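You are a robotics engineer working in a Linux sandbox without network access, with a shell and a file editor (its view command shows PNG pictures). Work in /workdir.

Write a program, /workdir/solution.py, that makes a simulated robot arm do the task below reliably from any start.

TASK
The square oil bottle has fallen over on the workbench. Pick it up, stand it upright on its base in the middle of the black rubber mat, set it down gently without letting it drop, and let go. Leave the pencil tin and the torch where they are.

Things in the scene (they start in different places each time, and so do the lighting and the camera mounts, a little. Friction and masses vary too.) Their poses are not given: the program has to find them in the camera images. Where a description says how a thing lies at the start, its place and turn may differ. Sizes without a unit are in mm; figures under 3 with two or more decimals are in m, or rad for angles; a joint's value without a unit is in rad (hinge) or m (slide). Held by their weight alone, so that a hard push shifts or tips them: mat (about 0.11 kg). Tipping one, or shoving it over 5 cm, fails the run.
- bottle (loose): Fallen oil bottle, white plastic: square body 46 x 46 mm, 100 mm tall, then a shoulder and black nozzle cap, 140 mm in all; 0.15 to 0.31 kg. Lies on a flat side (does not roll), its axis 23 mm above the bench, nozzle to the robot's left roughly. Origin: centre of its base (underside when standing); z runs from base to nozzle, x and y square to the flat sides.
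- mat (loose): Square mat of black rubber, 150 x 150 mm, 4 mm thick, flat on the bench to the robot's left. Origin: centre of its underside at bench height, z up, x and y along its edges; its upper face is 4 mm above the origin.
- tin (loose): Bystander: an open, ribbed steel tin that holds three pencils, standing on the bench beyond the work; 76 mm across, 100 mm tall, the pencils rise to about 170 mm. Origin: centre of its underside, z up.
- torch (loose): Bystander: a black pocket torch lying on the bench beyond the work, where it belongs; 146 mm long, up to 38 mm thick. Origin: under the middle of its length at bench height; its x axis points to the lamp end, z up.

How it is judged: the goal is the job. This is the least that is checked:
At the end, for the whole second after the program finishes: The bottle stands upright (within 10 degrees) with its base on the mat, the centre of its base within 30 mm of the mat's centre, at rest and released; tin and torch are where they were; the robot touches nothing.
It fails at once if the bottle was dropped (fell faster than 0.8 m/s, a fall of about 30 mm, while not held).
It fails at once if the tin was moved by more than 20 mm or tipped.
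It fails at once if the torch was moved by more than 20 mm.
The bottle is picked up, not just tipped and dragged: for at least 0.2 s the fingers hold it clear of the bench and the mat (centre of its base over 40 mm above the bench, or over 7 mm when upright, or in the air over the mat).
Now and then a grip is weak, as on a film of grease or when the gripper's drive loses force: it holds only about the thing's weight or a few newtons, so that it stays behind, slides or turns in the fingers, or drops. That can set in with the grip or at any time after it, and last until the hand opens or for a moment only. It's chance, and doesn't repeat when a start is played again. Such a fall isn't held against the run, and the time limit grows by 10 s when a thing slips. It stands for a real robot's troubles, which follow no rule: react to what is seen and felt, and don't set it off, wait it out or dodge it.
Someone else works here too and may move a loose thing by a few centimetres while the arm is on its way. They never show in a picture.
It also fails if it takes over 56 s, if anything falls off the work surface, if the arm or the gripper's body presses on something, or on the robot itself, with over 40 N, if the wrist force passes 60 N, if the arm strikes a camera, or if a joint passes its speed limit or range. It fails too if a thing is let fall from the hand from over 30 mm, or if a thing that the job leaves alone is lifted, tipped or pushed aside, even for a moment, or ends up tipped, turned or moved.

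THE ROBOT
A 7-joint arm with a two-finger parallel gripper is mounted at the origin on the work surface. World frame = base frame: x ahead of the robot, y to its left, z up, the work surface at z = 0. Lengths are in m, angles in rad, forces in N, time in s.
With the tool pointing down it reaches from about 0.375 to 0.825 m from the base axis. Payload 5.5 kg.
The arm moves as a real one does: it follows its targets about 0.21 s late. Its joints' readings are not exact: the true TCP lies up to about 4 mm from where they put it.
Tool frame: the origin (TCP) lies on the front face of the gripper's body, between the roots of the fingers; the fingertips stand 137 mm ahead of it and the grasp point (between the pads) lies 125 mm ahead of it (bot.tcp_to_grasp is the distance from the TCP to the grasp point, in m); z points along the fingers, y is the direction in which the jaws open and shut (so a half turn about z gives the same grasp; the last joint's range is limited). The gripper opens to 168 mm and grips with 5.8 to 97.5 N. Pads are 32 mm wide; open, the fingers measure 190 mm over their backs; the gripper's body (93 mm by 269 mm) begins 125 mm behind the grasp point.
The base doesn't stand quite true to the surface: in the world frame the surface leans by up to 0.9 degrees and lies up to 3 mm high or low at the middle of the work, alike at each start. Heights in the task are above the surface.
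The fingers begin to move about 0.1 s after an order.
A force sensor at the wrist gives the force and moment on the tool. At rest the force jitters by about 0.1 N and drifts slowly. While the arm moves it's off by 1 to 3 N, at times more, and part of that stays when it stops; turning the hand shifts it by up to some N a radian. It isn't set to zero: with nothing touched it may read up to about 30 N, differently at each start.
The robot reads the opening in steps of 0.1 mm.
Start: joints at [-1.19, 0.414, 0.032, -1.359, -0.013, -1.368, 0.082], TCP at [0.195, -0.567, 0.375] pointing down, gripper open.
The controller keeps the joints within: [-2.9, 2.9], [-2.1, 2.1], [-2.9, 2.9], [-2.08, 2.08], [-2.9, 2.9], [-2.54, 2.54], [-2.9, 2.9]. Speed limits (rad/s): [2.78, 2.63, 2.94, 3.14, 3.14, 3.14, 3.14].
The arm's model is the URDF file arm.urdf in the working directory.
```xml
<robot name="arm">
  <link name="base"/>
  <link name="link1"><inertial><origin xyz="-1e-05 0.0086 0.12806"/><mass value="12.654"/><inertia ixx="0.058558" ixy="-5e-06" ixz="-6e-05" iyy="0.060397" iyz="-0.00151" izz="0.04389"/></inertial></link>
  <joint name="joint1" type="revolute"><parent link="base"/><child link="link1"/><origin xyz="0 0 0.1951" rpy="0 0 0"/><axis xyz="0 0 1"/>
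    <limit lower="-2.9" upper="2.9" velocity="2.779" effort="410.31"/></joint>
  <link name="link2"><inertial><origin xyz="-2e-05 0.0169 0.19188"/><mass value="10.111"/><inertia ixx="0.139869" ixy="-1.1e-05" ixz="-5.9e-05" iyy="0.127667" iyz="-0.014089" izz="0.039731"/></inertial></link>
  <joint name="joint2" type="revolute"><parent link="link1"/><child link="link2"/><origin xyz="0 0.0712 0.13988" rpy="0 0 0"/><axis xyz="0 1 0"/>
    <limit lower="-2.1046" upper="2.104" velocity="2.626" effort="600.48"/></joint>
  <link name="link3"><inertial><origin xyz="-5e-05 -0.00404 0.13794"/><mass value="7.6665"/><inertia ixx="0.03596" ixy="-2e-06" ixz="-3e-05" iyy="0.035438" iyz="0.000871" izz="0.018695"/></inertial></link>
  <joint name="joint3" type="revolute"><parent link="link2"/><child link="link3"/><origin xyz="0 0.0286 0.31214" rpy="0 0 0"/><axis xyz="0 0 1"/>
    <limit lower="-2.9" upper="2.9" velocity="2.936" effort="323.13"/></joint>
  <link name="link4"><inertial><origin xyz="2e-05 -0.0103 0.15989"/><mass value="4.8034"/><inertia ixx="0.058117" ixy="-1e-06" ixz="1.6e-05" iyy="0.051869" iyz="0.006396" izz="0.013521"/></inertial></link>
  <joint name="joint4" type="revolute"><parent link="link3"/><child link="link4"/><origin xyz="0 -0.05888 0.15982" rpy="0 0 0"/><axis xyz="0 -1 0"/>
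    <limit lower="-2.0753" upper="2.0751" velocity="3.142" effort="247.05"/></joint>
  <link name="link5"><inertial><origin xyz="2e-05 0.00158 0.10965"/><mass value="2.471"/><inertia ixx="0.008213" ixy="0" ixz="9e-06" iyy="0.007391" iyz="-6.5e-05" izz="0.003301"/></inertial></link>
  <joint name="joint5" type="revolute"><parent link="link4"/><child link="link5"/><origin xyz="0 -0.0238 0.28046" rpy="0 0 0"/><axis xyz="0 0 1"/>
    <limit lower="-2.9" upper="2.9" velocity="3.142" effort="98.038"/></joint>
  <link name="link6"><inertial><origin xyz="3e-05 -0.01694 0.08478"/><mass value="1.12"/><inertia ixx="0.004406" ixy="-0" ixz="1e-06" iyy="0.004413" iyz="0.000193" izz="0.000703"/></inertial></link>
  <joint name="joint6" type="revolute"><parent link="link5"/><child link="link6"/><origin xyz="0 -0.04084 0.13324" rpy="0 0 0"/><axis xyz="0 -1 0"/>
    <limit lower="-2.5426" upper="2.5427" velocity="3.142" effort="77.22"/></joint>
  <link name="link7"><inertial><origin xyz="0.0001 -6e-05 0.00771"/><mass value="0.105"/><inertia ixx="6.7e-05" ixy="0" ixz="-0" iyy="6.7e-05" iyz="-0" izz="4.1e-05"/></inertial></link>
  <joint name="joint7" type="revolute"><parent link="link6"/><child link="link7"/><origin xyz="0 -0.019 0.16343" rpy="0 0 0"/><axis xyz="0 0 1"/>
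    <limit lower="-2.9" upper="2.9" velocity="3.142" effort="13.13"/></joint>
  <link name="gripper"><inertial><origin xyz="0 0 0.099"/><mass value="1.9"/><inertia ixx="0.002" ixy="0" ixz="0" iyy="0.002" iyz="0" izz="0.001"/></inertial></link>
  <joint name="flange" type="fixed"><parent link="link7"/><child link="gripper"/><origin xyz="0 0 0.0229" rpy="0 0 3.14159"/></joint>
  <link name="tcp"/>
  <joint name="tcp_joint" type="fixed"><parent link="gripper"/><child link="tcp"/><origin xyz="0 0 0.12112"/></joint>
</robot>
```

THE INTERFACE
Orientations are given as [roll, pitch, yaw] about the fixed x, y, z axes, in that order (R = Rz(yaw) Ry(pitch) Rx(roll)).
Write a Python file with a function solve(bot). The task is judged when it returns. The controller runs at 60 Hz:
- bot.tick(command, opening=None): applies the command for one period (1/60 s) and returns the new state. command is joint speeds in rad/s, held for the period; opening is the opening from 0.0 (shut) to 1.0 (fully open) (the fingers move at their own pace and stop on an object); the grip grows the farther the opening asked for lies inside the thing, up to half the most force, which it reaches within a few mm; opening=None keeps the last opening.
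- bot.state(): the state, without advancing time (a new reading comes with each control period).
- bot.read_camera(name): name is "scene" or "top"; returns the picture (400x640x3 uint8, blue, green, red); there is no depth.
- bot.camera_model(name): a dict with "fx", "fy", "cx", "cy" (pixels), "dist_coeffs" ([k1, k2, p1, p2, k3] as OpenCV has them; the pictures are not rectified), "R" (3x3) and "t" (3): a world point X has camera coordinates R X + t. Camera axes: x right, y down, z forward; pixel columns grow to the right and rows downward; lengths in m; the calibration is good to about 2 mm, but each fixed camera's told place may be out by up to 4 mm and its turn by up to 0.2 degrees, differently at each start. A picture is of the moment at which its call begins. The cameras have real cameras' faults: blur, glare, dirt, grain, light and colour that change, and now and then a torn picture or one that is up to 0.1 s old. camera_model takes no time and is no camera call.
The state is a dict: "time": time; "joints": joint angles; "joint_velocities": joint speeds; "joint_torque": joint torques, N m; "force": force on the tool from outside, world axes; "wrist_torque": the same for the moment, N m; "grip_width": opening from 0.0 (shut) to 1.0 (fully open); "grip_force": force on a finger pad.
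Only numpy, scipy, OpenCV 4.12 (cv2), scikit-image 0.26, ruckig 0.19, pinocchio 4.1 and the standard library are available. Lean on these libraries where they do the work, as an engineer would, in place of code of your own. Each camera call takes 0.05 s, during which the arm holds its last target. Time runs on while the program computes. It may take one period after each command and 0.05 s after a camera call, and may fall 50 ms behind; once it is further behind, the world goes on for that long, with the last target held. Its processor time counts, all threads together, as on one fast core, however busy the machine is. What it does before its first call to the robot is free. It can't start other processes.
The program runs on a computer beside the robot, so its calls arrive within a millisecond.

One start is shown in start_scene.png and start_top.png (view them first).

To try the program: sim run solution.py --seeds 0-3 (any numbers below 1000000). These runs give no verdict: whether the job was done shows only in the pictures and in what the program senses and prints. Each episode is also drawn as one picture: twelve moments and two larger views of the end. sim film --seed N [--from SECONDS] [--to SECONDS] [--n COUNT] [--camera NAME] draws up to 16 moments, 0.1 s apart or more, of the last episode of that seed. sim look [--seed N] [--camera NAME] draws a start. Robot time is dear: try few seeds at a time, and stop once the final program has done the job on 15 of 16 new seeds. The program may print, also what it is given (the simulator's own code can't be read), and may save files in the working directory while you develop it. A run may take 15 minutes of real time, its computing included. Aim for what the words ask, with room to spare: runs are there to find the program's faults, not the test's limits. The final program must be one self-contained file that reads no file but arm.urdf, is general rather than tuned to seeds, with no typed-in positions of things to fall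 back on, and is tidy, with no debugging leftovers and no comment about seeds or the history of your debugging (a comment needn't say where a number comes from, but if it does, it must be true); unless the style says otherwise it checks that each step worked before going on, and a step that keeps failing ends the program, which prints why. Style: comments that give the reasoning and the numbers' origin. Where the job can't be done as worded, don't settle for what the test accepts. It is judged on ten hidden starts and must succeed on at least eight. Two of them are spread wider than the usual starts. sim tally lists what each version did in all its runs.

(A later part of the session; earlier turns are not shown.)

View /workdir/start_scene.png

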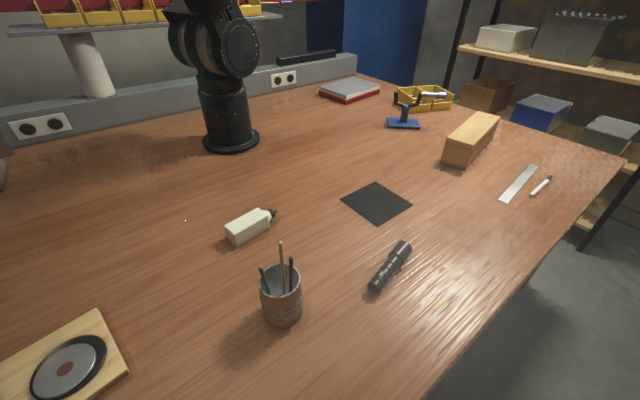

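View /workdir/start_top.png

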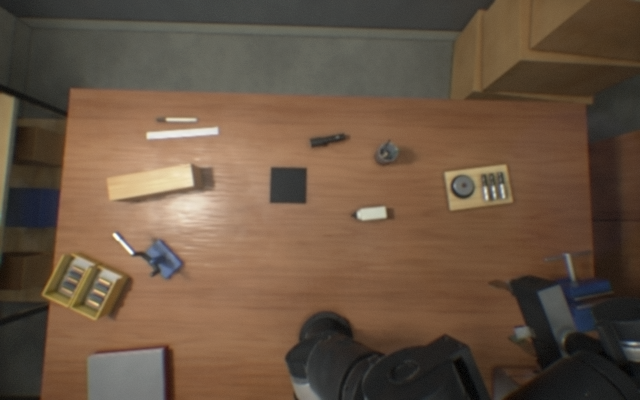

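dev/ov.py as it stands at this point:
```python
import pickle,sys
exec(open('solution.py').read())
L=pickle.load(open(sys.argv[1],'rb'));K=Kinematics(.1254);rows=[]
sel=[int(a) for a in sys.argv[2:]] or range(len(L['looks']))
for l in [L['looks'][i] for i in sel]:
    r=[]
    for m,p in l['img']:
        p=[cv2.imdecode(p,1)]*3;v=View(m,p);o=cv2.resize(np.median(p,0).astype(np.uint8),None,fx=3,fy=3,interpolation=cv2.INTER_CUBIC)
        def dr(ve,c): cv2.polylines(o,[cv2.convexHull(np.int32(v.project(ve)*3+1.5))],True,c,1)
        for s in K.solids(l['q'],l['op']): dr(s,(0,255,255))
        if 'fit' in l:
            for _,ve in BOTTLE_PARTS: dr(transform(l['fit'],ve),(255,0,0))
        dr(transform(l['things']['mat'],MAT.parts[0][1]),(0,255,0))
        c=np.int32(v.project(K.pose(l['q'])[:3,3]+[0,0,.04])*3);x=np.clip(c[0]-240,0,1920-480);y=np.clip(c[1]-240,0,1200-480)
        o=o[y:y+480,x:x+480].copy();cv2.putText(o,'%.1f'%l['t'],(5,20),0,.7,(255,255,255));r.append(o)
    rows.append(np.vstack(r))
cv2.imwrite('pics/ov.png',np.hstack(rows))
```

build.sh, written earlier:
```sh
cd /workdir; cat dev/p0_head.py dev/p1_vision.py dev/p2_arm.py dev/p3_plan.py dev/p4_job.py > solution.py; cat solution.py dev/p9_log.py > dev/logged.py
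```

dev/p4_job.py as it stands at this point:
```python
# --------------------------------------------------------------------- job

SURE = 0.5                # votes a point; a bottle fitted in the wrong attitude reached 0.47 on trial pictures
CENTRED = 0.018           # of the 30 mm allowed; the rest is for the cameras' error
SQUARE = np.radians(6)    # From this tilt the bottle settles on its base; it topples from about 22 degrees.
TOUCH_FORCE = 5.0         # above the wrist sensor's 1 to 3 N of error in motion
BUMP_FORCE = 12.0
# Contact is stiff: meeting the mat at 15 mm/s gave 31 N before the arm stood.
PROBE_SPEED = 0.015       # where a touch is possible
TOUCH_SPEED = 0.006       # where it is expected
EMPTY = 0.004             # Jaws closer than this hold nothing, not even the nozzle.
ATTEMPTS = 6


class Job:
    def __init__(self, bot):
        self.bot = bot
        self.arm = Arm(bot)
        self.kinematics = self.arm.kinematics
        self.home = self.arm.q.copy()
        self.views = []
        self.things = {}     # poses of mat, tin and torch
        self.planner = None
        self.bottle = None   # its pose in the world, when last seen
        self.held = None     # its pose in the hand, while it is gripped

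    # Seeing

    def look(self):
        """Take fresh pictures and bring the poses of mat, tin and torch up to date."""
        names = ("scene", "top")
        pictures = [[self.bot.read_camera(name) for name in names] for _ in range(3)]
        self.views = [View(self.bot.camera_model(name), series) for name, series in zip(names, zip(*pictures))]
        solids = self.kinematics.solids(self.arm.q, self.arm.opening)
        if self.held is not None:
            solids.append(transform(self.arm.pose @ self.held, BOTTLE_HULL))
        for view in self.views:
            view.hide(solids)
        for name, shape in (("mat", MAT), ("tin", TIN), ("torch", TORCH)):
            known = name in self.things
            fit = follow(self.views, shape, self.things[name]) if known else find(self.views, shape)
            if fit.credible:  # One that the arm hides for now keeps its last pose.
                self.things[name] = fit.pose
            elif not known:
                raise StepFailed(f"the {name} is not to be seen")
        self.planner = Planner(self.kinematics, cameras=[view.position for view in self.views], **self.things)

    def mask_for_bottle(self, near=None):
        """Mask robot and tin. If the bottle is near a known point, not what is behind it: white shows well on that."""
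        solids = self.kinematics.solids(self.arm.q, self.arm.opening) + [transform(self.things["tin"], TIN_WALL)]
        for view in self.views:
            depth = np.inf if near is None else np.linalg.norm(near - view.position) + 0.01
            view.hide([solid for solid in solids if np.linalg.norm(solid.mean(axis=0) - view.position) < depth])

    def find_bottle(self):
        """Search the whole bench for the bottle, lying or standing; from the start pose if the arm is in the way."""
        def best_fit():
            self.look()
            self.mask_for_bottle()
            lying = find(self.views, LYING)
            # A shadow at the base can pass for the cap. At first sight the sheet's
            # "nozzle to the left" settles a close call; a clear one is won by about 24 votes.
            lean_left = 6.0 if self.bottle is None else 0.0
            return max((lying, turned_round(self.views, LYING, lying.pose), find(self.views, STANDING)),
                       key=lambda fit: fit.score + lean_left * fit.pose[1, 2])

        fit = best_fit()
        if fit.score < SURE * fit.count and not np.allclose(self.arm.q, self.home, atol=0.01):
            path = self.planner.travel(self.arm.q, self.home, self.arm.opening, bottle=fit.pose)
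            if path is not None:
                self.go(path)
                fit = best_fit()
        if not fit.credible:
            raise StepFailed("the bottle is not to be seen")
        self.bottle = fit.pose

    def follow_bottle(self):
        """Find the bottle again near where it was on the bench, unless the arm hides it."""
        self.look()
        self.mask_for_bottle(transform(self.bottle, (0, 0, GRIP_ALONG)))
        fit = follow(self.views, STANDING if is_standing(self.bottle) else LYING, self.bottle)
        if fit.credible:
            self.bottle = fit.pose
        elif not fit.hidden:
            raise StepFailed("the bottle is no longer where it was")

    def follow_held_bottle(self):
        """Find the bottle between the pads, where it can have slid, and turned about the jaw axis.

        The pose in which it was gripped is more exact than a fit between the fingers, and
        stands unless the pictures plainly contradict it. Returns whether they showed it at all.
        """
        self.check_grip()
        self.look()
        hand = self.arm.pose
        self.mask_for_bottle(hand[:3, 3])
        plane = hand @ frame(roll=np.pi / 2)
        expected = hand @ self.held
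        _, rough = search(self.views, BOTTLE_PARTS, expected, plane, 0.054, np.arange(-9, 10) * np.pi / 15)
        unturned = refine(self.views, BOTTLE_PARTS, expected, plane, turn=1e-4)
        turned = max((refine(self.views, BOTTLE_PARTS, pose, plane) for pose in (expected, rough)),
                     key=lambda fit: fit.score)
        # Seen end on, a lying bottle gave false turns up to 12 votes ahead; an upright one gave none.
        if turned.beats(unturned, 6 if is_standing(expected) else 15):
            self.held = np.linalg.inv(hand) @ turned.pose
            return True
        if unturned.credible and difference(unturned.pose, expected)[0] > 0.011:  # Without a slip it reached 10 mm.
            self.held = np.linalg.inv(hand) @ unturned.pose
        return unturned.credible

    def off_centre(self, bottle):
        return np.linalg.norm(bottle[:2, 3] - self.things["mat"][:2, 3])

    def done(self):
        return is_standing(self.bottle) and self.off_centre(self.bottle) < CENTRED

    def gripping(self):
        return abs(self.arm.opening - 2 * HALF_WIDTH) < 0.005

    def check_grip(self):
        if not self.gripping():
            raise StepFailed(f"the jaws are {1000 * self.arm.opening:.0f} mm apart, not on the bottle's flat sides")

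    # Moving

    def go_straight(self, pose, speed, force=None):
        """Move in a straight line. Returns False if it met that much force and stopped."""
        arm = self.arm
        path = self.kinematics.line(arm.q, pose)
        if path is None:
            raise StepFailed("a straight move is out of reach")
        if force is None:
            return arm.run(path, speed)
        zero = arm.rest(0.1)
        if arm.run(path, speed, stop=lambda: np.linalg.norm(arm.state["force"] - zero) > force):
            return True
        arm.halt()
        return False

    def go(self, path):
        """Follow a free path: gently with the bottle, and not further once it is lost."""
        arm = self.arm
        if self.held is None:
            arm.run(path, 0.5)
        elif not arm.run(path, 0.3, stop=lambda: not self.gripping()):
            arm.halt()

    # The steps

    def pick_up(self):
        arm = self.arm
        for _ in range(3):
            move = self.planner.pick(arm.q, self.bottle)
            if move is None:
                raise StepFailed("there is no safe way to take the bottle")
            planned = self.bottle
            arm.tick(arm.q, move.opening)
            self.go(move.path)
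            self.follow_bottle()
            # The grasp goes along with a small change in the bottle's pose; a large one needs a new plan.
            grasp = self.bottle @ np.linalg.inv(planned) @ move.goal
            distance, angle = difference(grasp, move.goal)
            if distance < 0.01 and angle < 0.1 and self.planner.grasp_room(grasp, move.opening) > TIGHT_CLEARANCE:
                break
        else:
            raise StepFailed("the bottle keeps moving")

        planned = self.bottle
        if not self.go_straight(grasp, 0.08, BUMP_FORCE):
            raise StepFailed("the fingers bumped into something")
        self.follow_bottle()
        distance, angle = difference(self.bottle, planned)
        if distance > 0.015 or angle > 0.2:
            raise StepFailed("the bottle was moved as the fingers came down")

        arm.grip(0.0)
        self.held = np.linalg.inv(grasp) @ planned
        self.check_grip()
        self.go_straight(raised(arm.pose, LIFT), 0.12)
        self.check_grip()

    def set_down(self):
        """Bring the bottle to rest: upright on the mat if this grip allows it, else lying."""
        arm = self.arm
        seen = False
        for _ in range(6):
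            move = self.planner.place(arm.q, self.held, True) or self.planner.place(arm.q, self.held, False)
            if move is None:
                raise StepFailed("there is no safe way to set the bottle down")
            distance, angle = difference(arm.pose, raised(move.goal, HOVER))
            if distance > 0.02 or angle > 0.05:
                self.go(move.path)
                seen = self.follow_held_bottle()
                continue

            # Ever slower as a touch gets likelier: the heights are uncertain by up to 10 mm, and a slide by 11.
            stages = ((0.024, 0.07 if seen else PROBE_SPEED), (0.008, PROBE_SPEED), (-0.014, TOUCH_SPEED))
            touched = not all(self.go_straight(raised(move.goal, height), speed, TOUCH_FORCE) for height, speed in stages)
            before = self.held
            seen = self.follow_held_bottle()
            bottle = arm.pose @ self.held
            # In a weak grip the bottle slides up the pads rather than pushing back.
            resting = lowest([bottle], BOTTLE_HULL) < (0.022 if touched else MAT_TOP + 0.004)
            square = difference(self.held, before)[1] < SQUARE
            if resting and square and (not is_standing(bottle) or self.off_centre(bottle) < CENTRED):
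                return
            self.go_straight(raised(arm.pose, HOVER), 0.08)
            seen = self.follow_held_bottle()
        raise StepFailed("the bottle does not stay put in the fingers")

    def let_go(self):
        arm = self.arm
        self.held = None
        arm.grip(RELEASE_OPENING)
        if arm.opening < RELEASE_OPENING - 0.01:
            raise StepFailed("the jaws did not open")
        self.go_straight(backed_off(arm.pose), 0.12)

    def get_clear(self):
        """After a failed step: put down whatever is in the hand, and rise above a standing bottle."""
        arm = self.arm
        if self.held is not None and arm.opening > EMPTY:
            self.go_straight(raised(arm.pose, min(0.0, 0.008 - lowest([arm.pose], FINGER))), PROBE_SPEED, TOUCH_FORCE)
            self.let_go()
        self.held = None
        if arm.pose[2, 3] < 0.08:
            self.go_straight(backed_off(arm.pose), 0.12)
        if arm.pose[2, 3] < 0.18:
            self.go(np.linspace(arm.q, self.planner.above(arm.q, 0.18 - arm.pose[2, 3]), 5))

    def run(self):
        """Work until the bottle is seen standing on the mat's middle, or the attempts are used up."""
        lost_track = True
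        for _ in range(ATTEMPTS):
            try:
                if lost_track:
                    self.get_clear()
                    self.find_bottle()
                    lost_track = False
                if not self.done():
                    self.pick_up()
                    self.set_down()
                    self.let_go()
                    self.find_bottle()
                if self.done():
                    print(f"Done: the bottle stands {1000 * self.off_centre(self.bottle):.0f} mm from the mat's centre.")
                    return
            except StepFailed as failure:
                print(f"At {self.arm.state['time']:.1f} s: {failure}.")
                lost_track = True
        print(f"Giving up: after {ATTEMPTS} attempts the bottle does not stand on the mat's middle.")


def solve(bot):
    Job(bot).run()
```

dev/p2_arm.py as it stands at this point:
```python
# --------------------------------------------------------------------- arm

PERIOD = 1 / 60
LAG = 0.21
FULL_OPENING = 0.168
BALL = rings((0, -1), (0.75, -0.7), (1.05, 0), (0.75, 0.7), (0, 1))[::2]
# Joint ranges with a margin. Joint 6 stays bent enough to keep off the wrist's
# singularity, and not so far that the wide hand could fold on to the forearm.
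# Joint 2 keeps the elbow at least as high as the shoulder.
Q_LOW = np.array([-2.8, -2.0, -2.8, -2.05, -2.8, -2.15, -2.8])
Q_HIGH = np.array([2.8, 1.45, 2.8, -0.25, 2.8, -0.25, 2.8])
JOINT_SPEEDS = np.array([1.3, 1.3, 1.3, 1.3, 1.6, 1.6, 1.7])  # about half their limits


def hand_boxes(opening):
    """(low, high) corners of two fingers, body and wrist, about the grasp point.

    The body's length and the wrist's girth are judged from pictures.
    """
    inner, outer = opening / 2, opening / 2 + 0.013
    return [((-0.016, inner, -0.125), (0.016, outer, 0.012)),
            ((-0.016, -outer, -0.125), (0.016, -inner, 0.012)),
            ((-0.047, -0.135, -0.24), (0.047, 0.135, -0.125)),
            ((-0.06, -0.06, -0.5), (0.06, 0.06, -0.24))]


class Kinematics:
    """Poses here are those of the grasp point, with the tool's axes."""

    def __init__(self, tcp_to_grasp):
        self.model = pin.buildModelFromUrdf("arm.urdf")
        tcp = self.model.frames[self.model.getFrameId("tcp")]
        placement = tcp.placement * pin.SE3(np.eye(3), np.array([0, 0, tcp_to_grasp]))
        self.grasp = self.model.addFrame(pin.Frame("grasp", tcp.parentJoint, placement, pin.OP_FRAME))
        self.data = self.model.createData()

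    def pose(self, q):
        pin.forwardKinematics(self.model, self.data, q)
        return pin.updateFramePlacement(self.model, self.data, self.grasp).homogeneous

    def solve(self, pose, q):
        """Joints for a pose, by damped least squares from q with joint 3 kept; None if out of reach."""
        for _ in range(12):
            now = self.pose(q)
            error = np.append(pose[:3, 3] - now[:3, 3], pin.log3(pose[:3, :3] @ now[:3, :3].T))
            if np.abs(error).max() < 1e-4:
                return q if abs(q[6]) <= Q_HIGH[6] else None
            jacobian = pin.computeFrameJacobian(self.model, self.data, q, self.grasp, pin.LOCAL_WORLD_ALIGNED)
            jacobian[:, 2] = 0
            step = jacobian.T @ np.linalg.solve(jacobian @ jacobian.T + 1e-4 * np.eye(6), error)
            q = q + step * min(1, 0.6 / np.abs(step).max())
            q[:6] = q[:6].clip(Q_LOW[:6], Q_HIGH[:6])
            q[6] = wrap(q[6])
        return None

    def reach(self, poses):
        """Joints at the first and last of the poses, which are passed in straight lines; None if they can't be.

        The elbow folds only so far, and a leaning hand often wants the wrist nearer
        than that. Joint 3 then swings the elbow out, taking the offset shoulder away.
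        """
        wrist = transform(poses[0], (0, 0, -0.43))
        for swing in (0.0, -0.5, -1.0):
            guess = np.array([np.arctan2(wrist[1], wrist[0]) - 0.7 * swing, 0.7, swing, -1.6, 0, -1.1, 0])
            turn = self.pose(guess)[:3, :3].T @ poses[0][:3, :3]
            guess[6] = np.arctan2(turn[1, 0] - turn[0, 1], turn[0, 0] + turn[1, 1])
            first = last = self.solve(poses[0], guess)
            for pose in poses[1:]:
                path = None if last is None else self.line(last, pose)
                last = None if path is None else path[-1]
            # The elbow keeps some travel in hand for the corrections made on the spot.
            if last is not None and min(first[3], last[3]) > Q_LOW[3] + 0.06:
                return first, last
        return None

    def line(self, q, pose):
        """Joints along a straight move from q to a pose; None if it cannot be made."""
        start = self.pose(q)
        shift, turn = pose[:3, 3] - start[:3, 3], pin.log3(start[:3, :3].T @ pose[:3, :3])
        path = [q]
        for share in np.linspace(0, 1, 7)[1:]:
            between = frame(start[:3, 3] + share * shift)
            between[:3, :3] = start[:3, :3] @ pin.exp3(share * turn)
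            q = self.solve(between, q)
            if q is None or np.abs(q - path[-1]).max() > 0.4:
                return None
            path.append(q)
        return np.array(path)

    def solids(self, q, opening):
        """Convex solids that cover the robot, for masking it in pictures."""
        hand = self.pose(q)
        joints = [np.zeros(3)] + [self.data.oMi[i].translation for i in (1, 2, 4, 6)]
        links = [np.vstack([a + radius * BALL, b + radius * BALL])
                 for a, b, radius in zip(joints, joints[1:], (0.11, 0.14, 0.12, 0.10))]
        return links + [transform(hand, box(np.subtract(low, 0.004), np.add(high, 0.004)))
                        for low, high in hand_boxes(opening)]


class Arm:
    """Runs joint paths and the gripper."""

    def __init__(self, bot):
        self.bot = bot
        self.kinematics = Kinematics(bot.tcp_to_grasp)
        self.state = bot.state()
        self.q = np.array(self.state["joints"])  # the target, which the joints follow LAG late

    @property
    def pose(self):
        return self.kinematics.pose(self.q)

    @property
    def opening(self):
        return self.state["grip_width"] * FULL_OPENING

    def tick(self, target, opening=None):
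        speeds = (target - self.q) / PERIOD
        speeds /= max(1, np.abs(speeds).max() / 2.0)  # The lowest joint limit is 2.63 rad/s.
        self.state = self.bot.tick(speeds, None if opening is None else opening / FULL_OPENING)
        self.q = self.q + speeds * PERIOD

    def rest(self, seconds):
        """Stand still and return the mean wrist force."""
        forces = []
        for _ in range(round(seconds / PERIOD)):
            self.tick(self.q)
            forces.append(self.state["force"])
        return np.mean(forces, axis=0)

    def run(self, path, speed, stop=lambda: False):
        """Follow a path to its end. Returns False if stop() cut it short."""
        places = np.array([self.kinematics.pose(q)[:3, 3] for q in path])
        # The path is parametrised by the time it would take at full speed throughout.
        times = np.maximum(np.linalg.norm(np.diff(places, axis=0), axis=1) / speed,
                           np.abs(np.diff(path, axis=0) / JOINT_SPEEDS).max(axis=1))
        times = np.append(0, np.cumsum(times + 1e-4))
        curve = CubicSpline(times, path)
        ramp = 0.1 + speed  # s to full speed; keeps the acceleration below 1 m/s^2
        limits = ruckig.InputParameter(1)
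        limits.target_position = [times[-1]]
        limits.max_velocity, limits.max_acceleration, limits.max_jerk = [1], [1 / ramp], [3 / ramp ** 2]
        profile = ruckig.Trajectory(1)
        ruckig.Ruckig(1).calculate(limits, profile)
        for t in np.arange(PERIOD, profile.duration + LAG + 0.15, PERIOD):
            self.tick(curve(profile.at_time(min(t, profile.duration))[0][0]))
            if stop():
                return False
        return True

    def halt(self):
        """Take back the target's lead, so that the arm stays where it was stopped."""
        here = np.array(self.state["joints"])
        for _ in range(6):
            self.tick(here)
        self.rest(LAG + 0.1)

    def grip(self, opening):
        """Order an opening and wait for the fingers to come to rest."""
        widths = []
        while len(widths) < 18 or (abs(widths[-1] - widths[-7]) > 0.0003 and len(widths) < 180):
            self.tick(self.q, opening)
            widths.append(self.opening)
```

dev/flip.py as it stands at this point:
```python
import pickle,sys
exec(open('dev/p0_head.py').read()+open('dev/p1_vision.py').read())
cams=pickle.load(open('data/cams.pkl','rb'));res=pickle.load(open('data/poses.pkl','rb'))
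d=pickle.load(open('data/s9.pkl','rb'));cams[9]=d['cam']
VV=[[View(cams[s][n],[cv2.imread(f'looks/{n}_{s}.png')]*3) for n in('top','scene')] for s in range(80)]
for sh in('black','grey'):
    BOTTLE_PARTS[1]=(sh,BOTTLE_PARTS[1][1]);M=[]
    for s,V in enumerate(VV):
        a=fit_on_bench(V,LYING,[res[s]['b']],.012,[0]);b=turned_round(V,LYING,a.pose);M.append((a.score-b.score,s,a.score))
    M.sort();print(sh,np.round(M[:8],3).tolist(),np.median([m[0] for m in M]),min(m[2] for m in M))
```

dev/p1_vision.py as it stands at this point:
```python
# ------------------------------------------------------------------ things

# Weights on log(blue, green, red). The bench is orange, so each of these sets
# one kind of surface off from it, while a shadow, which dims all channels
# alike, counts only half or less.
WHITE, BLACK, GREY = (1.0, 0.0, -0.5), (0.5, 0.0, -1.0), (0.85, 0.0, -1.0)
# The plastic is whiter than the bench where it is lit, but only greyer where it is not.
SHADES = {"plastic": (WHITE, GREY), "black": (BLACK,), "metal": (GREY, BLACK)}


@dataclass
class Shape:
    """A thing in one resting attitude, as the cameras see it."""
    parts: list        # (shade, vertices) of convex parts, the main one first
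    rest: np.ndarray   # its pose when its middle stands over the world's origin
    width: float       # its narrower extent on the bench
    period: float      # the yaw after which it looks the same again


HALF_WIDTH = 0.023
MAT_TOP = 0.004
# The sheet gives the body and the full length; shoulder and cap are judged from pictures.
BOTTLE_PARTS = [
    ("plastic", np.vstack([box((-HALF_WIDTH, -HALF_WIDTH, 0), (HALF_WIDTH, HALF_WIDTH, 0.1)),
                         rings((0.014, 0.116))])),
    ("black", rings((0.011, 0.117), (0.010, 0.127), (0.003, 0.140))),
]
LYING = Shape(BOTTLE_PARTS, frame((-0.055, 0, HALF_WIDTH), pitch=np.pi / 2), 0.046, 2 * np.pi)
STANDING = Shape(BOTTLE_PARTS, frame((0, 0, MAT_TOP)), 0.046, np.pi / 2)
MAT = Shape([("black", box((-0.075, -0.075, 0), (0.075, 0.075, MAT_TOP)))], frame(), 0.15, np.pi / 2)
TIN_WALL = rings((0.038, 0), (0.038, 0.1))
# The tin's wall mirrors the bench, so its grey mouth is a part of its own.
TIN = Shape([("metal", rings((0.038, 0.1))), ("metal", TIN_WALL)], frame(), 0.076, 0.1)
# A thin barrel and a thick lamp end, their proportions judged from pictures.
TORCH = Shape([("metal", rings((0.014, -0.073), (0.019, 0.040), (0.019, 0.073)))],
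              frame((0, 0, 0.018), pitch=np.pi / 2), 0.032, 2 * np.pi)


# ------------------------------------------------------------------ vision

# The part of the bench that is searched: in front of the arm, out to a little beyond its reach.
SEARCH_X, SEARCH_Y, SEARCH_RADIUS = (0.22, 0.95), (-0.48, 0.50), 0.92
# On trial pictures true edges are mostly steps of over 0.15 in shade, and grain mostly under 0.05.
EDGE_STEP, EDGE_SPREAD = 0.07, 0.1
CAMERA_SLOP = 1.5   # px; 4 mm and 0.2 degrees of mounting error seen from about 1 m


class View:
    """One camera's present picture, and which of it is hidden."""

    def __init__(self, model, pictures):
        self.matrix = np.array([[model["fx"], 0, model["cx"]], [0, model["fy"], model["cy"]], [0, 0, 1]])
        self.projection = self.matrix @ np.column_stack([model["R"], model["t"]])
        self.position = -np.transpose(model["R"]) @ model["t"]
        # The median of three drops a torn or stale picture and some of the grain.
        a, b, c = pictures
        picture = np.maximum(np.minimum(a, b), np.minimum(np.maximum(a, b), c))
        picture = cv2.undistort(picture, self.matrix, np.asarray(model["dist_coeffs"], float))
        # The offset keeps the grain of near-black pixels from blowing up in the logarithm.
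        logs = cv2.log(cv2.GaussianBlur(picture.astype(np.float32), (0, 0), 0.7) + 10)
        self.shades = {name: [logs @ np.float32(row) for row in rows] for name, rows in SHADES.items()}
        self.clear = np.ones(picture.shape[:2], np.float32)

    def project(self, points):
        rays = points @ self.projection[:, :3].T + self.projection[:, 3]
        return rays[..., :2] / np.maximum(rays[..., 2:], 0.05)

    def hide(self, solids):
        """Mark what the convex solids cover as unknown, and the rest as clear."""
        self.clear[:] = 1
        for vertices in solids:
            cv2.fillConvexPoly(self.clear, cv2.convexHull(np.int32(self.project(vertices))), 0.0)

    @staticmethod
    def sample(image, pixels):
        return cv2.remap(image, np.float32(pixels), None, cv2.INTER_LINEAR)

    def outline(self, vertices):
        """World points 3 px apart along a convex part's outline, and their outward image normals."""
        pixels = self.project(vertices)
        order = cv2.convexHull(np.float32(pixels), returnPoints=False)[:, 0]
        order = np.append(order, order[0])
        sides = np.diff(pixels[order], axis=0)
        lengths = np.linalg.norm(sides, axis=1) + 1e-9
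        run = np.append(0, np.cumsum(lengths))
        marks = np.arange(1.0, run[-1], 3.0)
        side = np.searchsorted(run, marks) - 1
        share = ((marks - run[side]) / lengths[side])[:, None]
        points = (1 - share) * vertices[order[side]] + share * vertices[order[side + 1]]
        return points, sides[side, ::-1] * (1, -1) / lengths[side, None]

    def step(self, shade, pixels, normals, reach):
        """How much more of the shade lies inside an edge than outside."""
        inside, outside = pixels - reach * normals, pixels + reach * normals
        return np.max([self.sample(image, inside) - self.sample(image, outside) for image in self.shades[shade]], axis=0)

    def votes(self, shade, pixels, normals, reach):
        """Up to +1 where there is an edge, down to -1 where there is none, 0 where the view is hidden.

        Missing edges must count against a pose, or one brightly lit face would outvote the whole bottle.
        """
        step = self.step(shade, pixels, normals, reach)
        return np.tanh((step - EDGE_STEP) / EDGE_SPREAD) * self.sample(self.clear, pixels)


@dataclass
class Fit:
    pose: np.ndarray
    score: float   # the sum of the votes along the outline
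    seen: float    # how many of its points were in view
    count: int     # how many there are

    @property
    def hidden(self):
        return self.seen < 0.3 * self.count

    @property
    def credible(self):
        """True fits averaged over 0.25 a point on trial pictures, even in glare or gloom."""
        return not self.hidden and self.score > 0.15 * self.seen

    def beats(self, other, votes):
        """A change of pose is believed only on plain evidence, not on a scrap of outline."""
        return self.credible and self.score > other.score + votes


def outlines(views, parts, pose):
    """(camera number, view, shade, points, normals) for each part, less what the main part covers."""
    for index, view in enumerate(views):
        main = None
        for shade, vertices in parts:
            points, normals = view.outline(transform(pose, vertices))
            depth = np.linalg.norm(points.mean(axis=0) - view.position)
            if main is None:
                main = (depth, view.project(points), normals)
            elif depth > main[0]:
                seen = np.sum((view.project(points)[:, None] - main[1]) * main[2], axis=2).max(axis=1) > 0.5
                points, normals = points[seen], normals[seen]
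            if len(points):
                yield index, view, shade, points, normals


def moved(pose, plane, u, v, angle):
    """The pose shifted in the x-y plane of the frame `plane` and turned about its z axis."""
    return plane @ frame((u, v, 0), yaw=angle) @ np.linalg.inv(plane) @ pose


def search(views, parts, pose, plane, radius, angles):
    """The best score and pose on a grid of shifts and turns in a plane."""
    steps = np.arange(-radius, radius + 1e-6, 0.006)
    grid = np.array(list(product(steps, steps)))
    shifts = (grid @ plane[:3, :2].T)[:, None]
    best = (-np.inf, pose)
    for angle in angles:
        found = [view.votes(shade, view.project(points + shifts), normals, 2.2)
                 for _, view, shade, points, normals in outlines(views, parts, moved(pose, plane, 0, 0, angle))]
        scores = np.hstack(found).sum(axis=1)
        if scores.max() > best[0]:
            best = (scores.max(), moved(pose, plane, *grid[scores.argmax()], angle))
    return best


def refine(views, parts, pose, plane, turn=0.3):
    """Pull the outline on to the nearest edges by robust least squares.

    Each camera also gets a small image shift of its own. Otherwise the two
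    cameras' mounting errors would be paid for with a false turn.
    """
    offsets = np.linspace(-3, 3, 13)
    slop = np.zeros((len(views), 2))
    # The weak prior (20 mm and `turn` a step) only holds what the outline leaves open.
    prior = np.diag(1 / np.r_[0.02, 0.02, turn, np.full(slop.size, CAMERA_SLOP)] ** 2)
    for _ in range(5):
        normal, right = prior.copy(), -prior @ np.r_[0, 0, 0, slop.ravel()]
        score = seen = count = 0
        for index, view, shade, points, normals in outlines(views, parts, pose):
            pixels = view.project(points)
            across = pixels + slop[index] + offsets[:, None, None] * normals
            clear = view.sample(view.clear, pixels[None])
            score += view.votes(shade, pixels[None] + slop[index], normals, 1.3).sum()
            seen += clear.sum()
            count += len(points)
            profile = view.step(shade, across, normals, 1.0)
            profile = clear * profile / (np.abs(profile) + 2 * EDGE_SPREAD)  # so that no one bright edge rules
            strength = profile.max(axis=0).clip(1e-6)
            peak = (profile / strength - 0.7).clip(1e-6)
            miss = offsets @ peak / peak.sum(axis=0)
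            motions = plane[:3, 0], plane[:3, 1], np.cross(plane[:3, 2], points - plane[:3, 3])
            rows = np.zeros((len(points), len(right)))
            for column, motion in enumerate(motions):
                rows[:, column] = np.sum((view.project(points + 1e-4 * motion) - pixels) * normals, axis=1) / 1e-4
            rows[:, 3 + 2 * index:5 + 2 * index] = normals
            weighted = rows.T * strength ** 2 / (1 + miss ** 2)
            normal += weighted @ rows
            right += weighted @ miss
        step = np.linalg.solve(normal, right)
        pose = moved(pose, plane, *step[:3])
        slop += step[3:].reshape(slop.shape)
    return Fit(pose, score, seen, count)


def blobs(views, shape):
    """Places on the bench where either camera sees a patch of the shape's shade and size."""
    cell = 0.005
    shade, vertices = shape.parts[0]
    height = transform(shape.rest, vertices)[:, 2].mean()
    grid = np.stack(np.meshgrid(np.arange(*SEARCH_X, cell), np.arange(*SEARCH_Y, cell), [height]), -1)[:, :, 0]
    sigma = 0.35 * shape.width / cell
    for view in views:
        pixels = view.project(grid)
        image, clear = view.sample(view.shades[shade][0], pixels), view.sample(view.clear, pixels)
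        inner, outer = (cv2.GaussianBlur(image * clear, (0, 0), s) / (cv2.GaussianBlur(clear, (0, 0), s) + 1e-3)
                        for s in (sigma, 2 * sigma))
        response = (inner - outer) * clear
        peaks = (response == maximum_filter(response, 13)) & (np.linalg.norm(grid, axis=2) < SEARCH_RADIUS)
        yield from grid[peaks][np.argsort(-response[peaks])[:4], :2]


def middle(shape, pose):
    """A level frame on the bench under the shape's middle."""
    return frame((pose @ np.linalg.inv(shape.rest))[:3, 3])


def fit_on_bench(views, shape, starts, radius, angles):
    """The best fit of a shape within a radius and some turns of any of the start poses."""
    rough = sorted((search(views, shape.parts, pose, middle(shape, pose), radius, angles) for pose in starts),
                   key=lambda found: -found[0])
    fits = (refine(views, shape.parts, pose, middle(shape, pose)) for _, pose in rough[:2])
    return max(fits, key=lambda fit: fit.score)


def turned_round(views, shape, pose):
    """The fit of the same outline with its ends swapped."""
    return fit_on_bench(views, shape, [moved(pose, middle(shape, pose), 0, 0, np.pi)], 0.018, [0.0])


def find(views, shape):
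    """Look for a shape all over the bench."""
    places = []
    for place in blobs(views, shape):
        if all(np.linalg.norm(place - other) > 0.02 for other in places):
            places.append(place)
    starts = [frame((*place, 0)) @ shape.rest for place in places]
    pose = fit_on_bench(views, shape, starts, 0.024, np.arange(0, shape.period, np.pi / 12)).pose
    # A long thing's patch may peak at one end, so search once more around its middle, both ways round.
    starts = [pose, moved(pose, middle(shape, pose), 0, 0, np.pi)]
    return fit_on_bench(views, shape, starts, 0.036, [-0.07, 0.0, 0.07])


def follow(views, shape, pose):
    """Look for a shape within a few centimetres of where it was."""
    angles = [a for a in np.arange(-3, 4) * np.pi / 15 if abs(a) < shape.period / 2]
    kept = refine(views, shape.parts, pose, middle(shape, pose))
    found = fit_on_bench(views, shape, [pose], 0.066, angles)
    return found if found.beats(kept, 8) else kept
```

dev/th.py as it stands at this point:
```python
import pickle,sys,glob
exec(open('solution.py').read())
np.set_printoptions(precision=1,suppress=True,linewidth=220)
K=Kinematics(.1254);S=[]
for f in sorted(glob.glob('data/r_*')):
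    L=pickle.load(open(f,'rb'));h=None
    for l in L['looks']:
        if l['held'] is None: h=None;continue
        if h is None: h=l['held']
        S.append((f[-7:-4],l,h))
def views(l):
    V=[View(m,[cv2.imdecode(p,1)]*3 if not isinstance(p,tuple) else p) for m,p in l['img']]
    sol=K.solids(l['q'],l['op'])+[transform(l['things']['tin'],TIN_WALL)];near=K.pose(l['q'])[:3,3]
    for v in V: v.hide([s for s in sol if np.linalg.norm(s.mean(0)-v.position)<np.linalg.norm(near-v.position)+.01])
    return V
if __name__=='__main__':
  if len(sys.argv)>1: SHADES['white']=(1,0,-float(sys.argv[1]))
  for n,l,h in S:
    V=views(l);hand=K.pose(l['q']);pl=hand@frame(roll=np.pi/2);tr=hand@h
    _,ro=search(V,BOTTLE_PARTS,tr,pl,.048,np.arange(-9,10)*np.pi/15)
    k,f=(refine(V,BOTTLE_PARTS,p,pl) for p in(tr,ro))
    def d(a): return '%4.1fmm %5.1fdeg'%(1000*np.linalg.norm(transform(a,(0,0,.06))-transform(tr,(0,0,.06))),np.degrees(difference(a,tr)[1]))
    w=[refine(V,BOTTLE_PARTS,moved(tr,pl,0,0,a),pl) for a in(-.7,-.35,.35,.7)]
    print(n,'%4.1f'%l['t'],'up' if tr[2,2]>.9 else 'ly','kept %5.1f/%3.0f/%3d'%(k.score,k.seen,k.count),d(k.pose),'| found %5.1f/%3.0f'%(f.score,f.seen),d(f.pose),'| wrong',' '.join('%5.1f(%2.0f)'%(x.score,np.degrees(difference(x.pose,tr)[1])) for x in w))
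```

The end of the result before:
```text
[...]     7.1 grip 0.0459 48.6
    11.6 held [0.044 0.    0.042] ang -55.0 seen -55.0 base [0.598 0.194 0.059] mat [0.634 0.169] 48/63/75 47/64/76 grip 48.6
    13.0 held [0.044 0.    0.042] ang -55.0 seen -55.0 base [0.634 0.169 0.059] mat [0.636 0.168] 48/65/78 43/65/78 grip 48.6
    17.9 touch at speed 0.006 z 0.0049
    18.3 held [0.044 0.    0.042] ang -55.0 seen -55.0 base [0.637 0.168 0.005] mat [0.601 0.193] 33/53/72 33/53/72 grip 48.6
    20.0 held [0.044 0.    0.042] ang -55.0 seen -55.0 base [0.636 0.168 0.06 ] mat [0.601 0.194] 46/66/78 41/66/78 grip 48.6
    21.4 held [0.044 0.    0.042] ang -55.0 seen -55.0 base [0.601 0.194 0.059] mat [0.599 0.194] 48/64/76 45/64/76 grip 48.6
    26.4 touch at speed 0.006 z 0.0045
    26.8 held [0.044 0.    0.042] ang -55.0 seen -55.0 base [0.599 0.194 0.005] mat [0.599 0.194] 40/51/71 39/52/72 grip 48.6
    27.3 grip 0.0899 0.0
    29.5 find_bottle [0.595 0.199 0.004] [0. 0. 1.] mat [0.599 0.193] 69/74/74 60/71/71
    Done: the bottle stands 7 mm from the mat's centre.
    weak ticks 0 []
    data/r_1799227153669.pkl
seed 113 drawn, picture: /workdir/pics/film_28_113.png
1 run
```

```bash
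cd /workdir; python - <<'E'
s=open('dev/p4_job.py').read()
s=s.replace('''        if fit.credible:
            self.bottle = fit.pose
        elif not fit.hidden:
            raise StepFailed("the bottle is no longer where it was")
''','''        if fit.credible:
            self.bottle = fit.pose
''').replace('''"""Find the bottle again near where it was on the bench, unless the arm hides it."""''','''"""Find the bottle again near where it was on the bench. If the arm hides it, its last pose stands."""''')
a=s.index("    def gripping(");b=s.index("    # The steps")
s=s[:a]+'''    def check_grip(self):
        if abs(self.arm.opening - 2 * HALF_WIDTH) > WIDTH_SLACK:
            raise StepFailed(f"the jaws are {1000 * self.arm.opening:.0f} mm apart, not on the bottle's flat sides")

    # Moving

    def go(self, path, speed, force=None):
        """Follow a path. Stops and returns False on meeting that much force, or on losing the bottle."""
        arm = self.arm
        zero = None if force is None else arm.rest(0.1)  # The sensor's zero drifts and shifts with the hand's turn.
        width = arm.opening

        def stop():
            return ((self.held is not None and abs(arm.opening - width) > WIDTH_SLACK)
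                    or (force is not None and np.linalg.norm(arm.state["force"] - zero) > force))

        if arm.run(path, speed, stop):
            return True
        arm.halt()
        return False

    def go_straight(self, pose, speed, force=None):
        path = self.kinematics.line(self.arm.q, pose)
        if path is None:
            raise StepFailed("a straight move is out of reach")
        return self.go(path, speed, force)

    def withdraw(self):
        """Take the fingers away from the bottle: backwards, or upwards if that is out of reach."""
        pose = self.arm.pose
        reachable = self.kinematics.line(self.arm.q, backed_off(pose)) is not None
        self.go_straight(backed_off(pose) if reachable else raised(pose, LIFT), NEAR_SPEED)

'''+s[b:]
s=s.replace("self.go(path)\n","self.go(path, FREE_SPEED)\n")
s=s.replace("            self.go(move.path)\n            self.follow_bottle()","            self.go(move.path, FREE_SPEED)\n            self.follow_bottle()")
s=s.replace("self.go(move.path)\n","self.go(move.path, CARRY_SPEED)\n")
s=s.replace("self.go_straight(backed_off(arm.pose), 0.12)","self.withdraw()").replace("LIFT), 0.12)","LIFT), NEAR_SPEED)").replace("0.18 - arm.pose[2, 3]), 5))","0.18 - arm.pose[2, 3]), 5), CARRY_SPEED)")
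s=s.replace("self.go_straight(grasp, 0.08, BUMP_FORCE)","self.go_straight(grasp, APPROACH_SPEED, BUMP_FORCE)").replace("0.07 if seen","APPROACH_SPEED if seen").replace("HOVER), 0.08)","HOVER), NEAR_SPEED)")
s=s.replace("# Contact is stiff","FREE_SPEED = 0.5\nCARRY_SPEED = 0.3\nNEAR_SPEED = 0.12         # leaving the bench or the bottle\nAPPROACH_SPEED = 0.075    # going towards them\n# Contact is stiff")
s=s.replace("EMPTY = 0.004 ","WIDTH_SLACK = 0.005       # Across the flats the jaws read within 0.3 mm; the cap is some 20 mm narrower.\nEMPTY = 0.004 ")
open('dev/p4_job.py','w').write(s)
s=open('dev/p2_arm.py').read()
s=s.replace("stop=lambda: False","stop")
open('dev/p2_arm.py','w').write(s)
s=open('dev/p1_vision.py').read()
s=s.replace("(-0.48, 0.50)","(-0.48, 0.53)")
open('dev/p1_vision.py','w').write(s)
E
sh dev/build.sh
cat > dev/th2.py <<'E'
import sys;exec(open('dev/th.py').read().split("if __name__")[0])
class A: pass
rng=np.random.default_rng(0);R={}
for n,l,h in S:
    hand=K.pose(l['q'])
    if not is_standing(hand@h) or n=='393': continue
    V=views(l)
    for ang,sl in((0,0),(0,.02),(0,-.02),(0,.04),(10,0),(-10,0),(20,.005),(-20,.005),(45,.01),(-45,.01),(90,.01),(-90,.01)):
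        j=Job.__new__(Job);j.views=V;j.arm=A();j.arm.pose=hand;j.check_grip=j.look=lambda:0;j.mask_for_bottle=lambda x:0
        j.held=np.linalg.inv(hand)@raised(moved(hand@h,hand@frame(roll=np.pi/2),0,0,np.radians(ang)),sl)
        seen=j.follow_held_bottle();d,a=difference(j.held,h);R.setdefault((ang,sl),[]).append((d*1000,np.degrees(a),seen))
for k,v in R.items():
    v=np.array(v);print(k,len(v),'mm',np.sort(v[:,0])[[len(v)//2,-4,-3,-2,-1]],'deg',np.sort(v[:,1])[[len(v)//2,-4,-3,-2,-1]],'unseen',(v[:,2]==0).sum())
E
OMP_NUM_THREADS=1 python dev/th2.py; python dev/ov.py data/r_1799227153669.pkl 0 1 2
```

View /workdir/pics/ov.png

```text
(0, 0) 41 mm [0. 0. 0. 0. 9.] deg [0.  0.  0.  0.  7.5] unseen 0
(0, 0.02) 41 mm [ 5.3  9.7 32.3 70.6 81. ] deg [ 0.   1.7  2.1  6.9 20.7] unseen 0
(0, -0.02) 41 mm [ 5.  10.7 20.  79.7 88.9] deg [ 0.1  3.5  8.  17.6 36.4] unseen 0
(0, 0.04) 41 mm [ 4.9 24.  43.2 72.3 79.7] deg [ 1.3  5.7  7.9 13.  35.8] unseen 0
(10, 0) 41 mm [ 4.9 10.6 10.6 10.6 80.5] deg [ 1.3 10.  10.  10.  10. ] unseen 0
(-10, 0) 41 mm [ 4.7 10.6 10.6 10.6 80.2] deg [ 1.4 10.  10.  10.  10. ] unseen 0
(20, 0.005) 41 mm [ 5.   9.7 19.1 38.  80.7] deg [ 1.5  6.4  6.6  7.4 20. ] unseen 0
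(-20, 0.005) 41 mm [ 4.7 24.2 29.2 54.7 81.7] deg [ 1.5  9.1 10.5 11.2 13.4] unseen 0
(45, 0.01) 41 mm [ 4.8 52.3 52.3 59.5 85.4] deg [ 1.4 45.  45.  45.  45. ] unseen 3
(-45, 0.01) 41 mm [ 4.9 29.9 51.3 78.4 84.1] deg [ 1.5  7.3 13.1 13.5 37.9] unseen 0
(90, 0.01) 41 mm [  5.1  72.1  86.6  94.  110.4] deg [ 1.7 17.4 18.  90.  90. ] unseen 1
(-90, 0.01) 41 mm [  5.2  65.2  98.8 110.1 114.7] deg [  1.7  17.8  90.   90.  176.3] unseen 0
```

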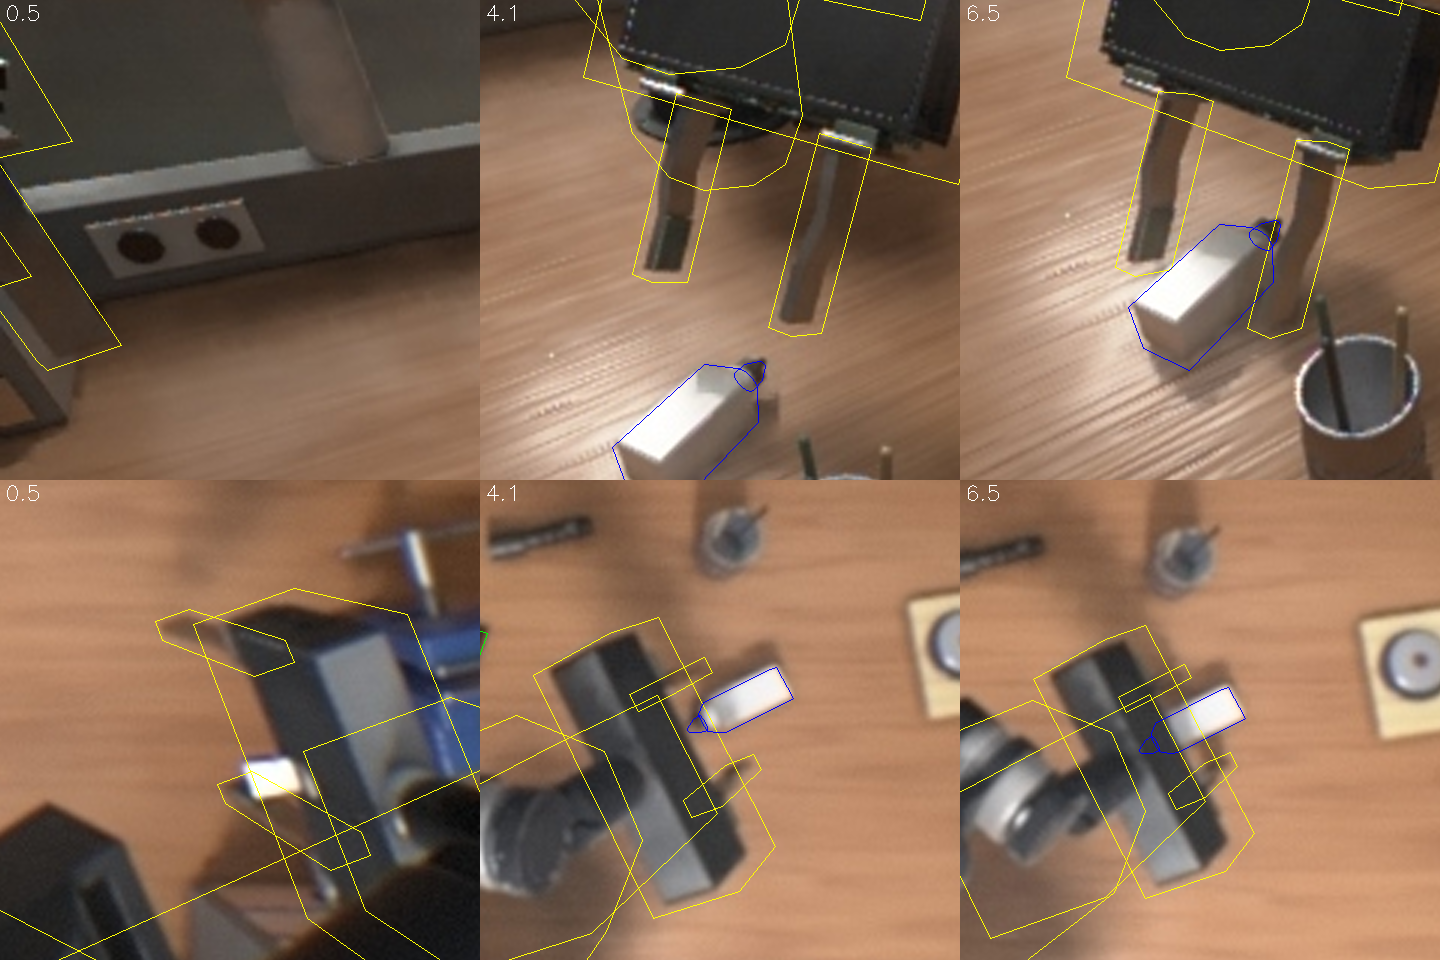

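```bash
cd /workdir; python - <<'E'
s=open('dev/p1_vision.py').read()
a=s.index("def search(");b=s.index("def refine(")
s=s[:a]+'''def search(views, parts, pose, plane, radius, angles):
    """For each turn in a plane, the best (score, pose) on a grid of shifts in it."""
    steps = np.arange(-radius, radius + 1e-6, 0.006)
    grid = np.array(list(product(steps, steps)))
    shifts = (grid @ plane[:3, :2].T)[:, None]
    for angle in angles:
        votes = [view.votes(shade, view.project(points + shifts), normals, 2.2)
                 for _, view, shade, points, normals in outlines(views, parts, moved(pose, plane, 0, 0, angle))]
        scores = np.hstack(votes).sum(axis=1)
        yield scores.max(), moved(pose, plane, *grid[scores.argmax()], angle)


def leaders(scored, count):
    return [pose for _, pose in sorted(scored, key=lambda entry: -entry[0])[:count]]


'''+s[b:]
s=s.replace('''    rough = sorted((search(views, shape.parts, pose, middle(shape, pose), radius, angles) for pose in starts),
                   key=lambda found: -found[0])
    fits = (refine(views, shape.parts, pose, middle(shape, pose)) for _, pose in rough[:2])
''','''    rough = [entry for pose in starts for entry in search(views, shape.parts, pose, middle(shape, pose), radius, angles)]
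    fits = (refine(views, shape.parts, pose, middle(shape, pose)) for pose in leaders(rough, 3))
''')
open('dev/p1_vision.py','w').write(s)
s=open('dev/p4_job.py').read()
a=s.index("        _, rough = search(");b=s.index("        # Seen end on")
s=s[:a]+'''        rough = search(self.views, BOTTLE_PARTS, expected, plane, 0.054, np.arange(-9, 10) * np.pi / 15)
        # Jaws at the body's width mean that the pads still overlap the body.
        possible = [(score, pose) for score, pose in rough if gap([pose], [BODY], hand[None, :3, 3]) < 0.012]
        unturned = refine(self.views, BOTTLE_PARTS, expected, plane, turn=1e-4)
        turned = max((refine(self.views, BOTTLE_PARTS, pose, plane) for pose in [expected] + leaders(possible, 5)),
                     key=lambda fit: fit.score)
'''+s[b:]
open('dev/p4_job.py','w').write(s)
s=open('dev/p1_vision.py').read()
s=s.replace('''BOTTLE_PARTS = [
    ("plastic", np.vstack([box((-HALF_WIDTH, -HALF_WIDTH, 0), (HALF_WIDTH, HALF_WIDTH, 0.1)),
                         rings((0.014, 0.116))])),''','''BOTTLE_PARTS = [
    ("plastic", np.vstack([box(*BODY), rings((0.014, 0.116))])),''').replace("MAT_TOP = 0.004\n","BODY = (-HALF_WIDTH, -HALF_WIDTH, 0), (HALF_WIDTH, HALF_WIDTH, 0.1)\nMAT_TOP = 0.004\n")
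open('dev/p1_vision.py','w').write(s)
s=open('dev/th2.py').read()
s=s.replace("R.setdefault","(a>.12 or d>.02) and print(n,round(l['t'],1),ang,sl,round(d*1000),round(np.degrees(a)),seen,end=' | ');R.setdefault").replace("for k,v in R","print()\nfor k,v in R")
open('dev/th2.py','w').write(s)
E
sh dev/build.sh; export OMP_NUM_THREADS=1; python dev/th2.py; python dev/tv.py
```

```text
203 16.9 -20 0.005 29 6 True | 203 16.9 -45 0.01 30 6 True | 203 16.9 90 0.01 110 90 True | 203 16.9 -90 0.01 92 90 False | 384 16.9 20 0.005 6 20 True | 384 16.9 45 0.01 60 45 True | 021 13.3 0 0.02 64 50 True | 021 13.3 0 -0.02 63 49 True | 021 13.3 0 0.04 80 6 True | 021 13.3 10 0 81 6 True | 021 13.3 -10 0 81 8 True | 021 13.3 20 0.005 81 7 True | 021 13.3 -20 0.005 82 9 True | 021 13.3 45 0.01 79 6 True | 021 13.3 -45 0.01 81 8 True | 021 13.3 90 0.01 72 2 True | 021 13.3 -90 0.01 115 90 True | 021 18.2 0 0.02 32 0 True | 021 18.2 0 0.04 43 0 True | 021 18.2 10 0 11 10 True | 021 18.2 20 0.005 38 3 True | 021 18.2 45 0.01 35 2 True | 021 18.2 -90 0.01 110 90 True | 316 12.7 10 0 11 10 True | 316 18.6 10 0 11 10 True | 317 11.3 -10 0 11 10 True | 247 11.4 10 0 11 10 True | 247 17.4 10 0 11 10 True | 099 12.9 -10 0 11 10 True | 099 18.2 -10 0 11 10 True | 159 30.3 0 0 9 8 True | 159 30.3 0 -0.02 9 8 True | 159 30.3 0 0.04 9 8 True | 159 30.3 10 0 11 10 True | 159 30.3 -10 0 9 8 True | 159 30.3 20 0.005 9 7 True | 159 30.3 -20 0.005 9 7 True | 159 30.3 45 0.01 9 8 True | 159 30.3 -45 0.01 9 7 True | 159 30.3 90 0.01 9 7 True | 159 30.3 -90 0.01 9 7 True | 
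(0, 0) 41 mm [0.  0.  6.  7.1 9. ] deg [0.  0.  2.1 3.3 7.5] unseen 0
(0, 0.02) 41 mm [ 5.3  8.6  9.5 32.3 64.2] deg [ 0.   1.6  1.6  2.1 49.6] unseen 0
(0, -0.02) 41 mm [ 5.1  9.3 10.4 10.7 62.7] deg [ 0.4  2.3  3.5  8.  48.9] unseen 0
(0, 0.04) 41 mm [ 4.9  9.6  9.6 43.2 79.7] deg [1.3 3.2 3.5 5.7 7.9] unseen 0
(10, 0) 41 mm [ 5.7 10.6 10.6 10.6 80.5] deg [ 1.5 10.  10.  10.  10. ] unseen 0
(-10, 0) 41 mm [ 5.8 10.6 10.6 10.6 80.6] deg [ 1.5  7.9 10.  10.  10. ] unseen 0
(20, 0.005) 41 mm [ 4.9  9.1  9.7 38.  80.7] deg [ 1.1  6.4  6.6  7.4 20. ] unseen 0
(-20, 0.005) 41 mm [ 4.7  9.5  9.5 29.2 81.7] deg [1.5 3.4 6.  7.4 9.1] unseen 0
(45, 0.01) 41 mm [ 5.   9.5 35.2 59.5 78.9] deg [ 1.2  5.6  6.4  7.6 45. ] unseen 0
(-45, 0.01) 41 mm [ 5.   9.5  9.6 29.9 81.4] deg [1.4 3.5 6.1 7.3 8.4] unseen 0
(90, 0.01) 41 mm [  5.3   9.5   9.5  72.1 110.4] deg [ 1.5  3.3  3.5  7.3 90. ] unseen 0
(-90, 0.01) 41 mm [  5.2   9.5  92.1 110.1 114.7] deg [ 1.6  7.4 90.  90.  90. ] unseen 1
b [(56, 0.44), (75, 0.47), (64, 0.49), (62, 0.53), (73, 0.92), (50, 0.98), (22, 0.99), (19, 0.99)]
m [(43, 0.77), (56, 0.79), (48, 0.8), (0, 0.81), (53, 0.97), (30, 0.99), (79, 0.99), (38, 0.99)]
tin [(56, 0.36), (26, 0.39), (11, 0.41), (31, 0.42), (5, 0.68), (66, 0.82), (39, 0.83), (34, 0.86)]
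to [(56, 0.42), (64, 0.55), (37, 0.59), (44, 0.6), (53, 0.91), (63, 0.97), (28, 0.97), (69, 0.99)]
st [(33, -0.06), (63, -0.05), (7, -0.02), (10, -0.0), (64, 0.21), (69, 0.46), (12, 0.47), (34, 0.48)]
flipmargin [(76, 3.2), (9, 7.46), (13, 7.85), (69, 11.98), (74, 23.98), (11, 34.21), (73, 35.96), (79, 40.24)]
standmargin [(64, 19.75), (46, 19.78), (12, 20.86), (1, 22.84), (68, 52.99), (7, 86.57), (32, 87.04), (79, 102.5)]
db [(20, 0.01), (15, 0.02), (69, 0.03), (47, 0.04), (76, 0.18), (43, 1.31), (1, 1.41), (9, 1.89)]
dm [(59, 0.01), (0, 0.01), (52, 0.03), (58, 0.04), (67, 0.43), (45, 2.48), (34, 3.26), (68, 4.14)]
dtin [(38, 0.18), (70, 0.26), (16, 0.27), (67, 0.32), (40, 1.32), (26, 3.17), (45, 3.62), (9, 5.57)]
dto [(69, 0.05), (55, 0.08), (15, 0.11), (43, 0.13), (62, 3.59), (45, 20.7), (65, 21.23), (64, 26.25)]
```

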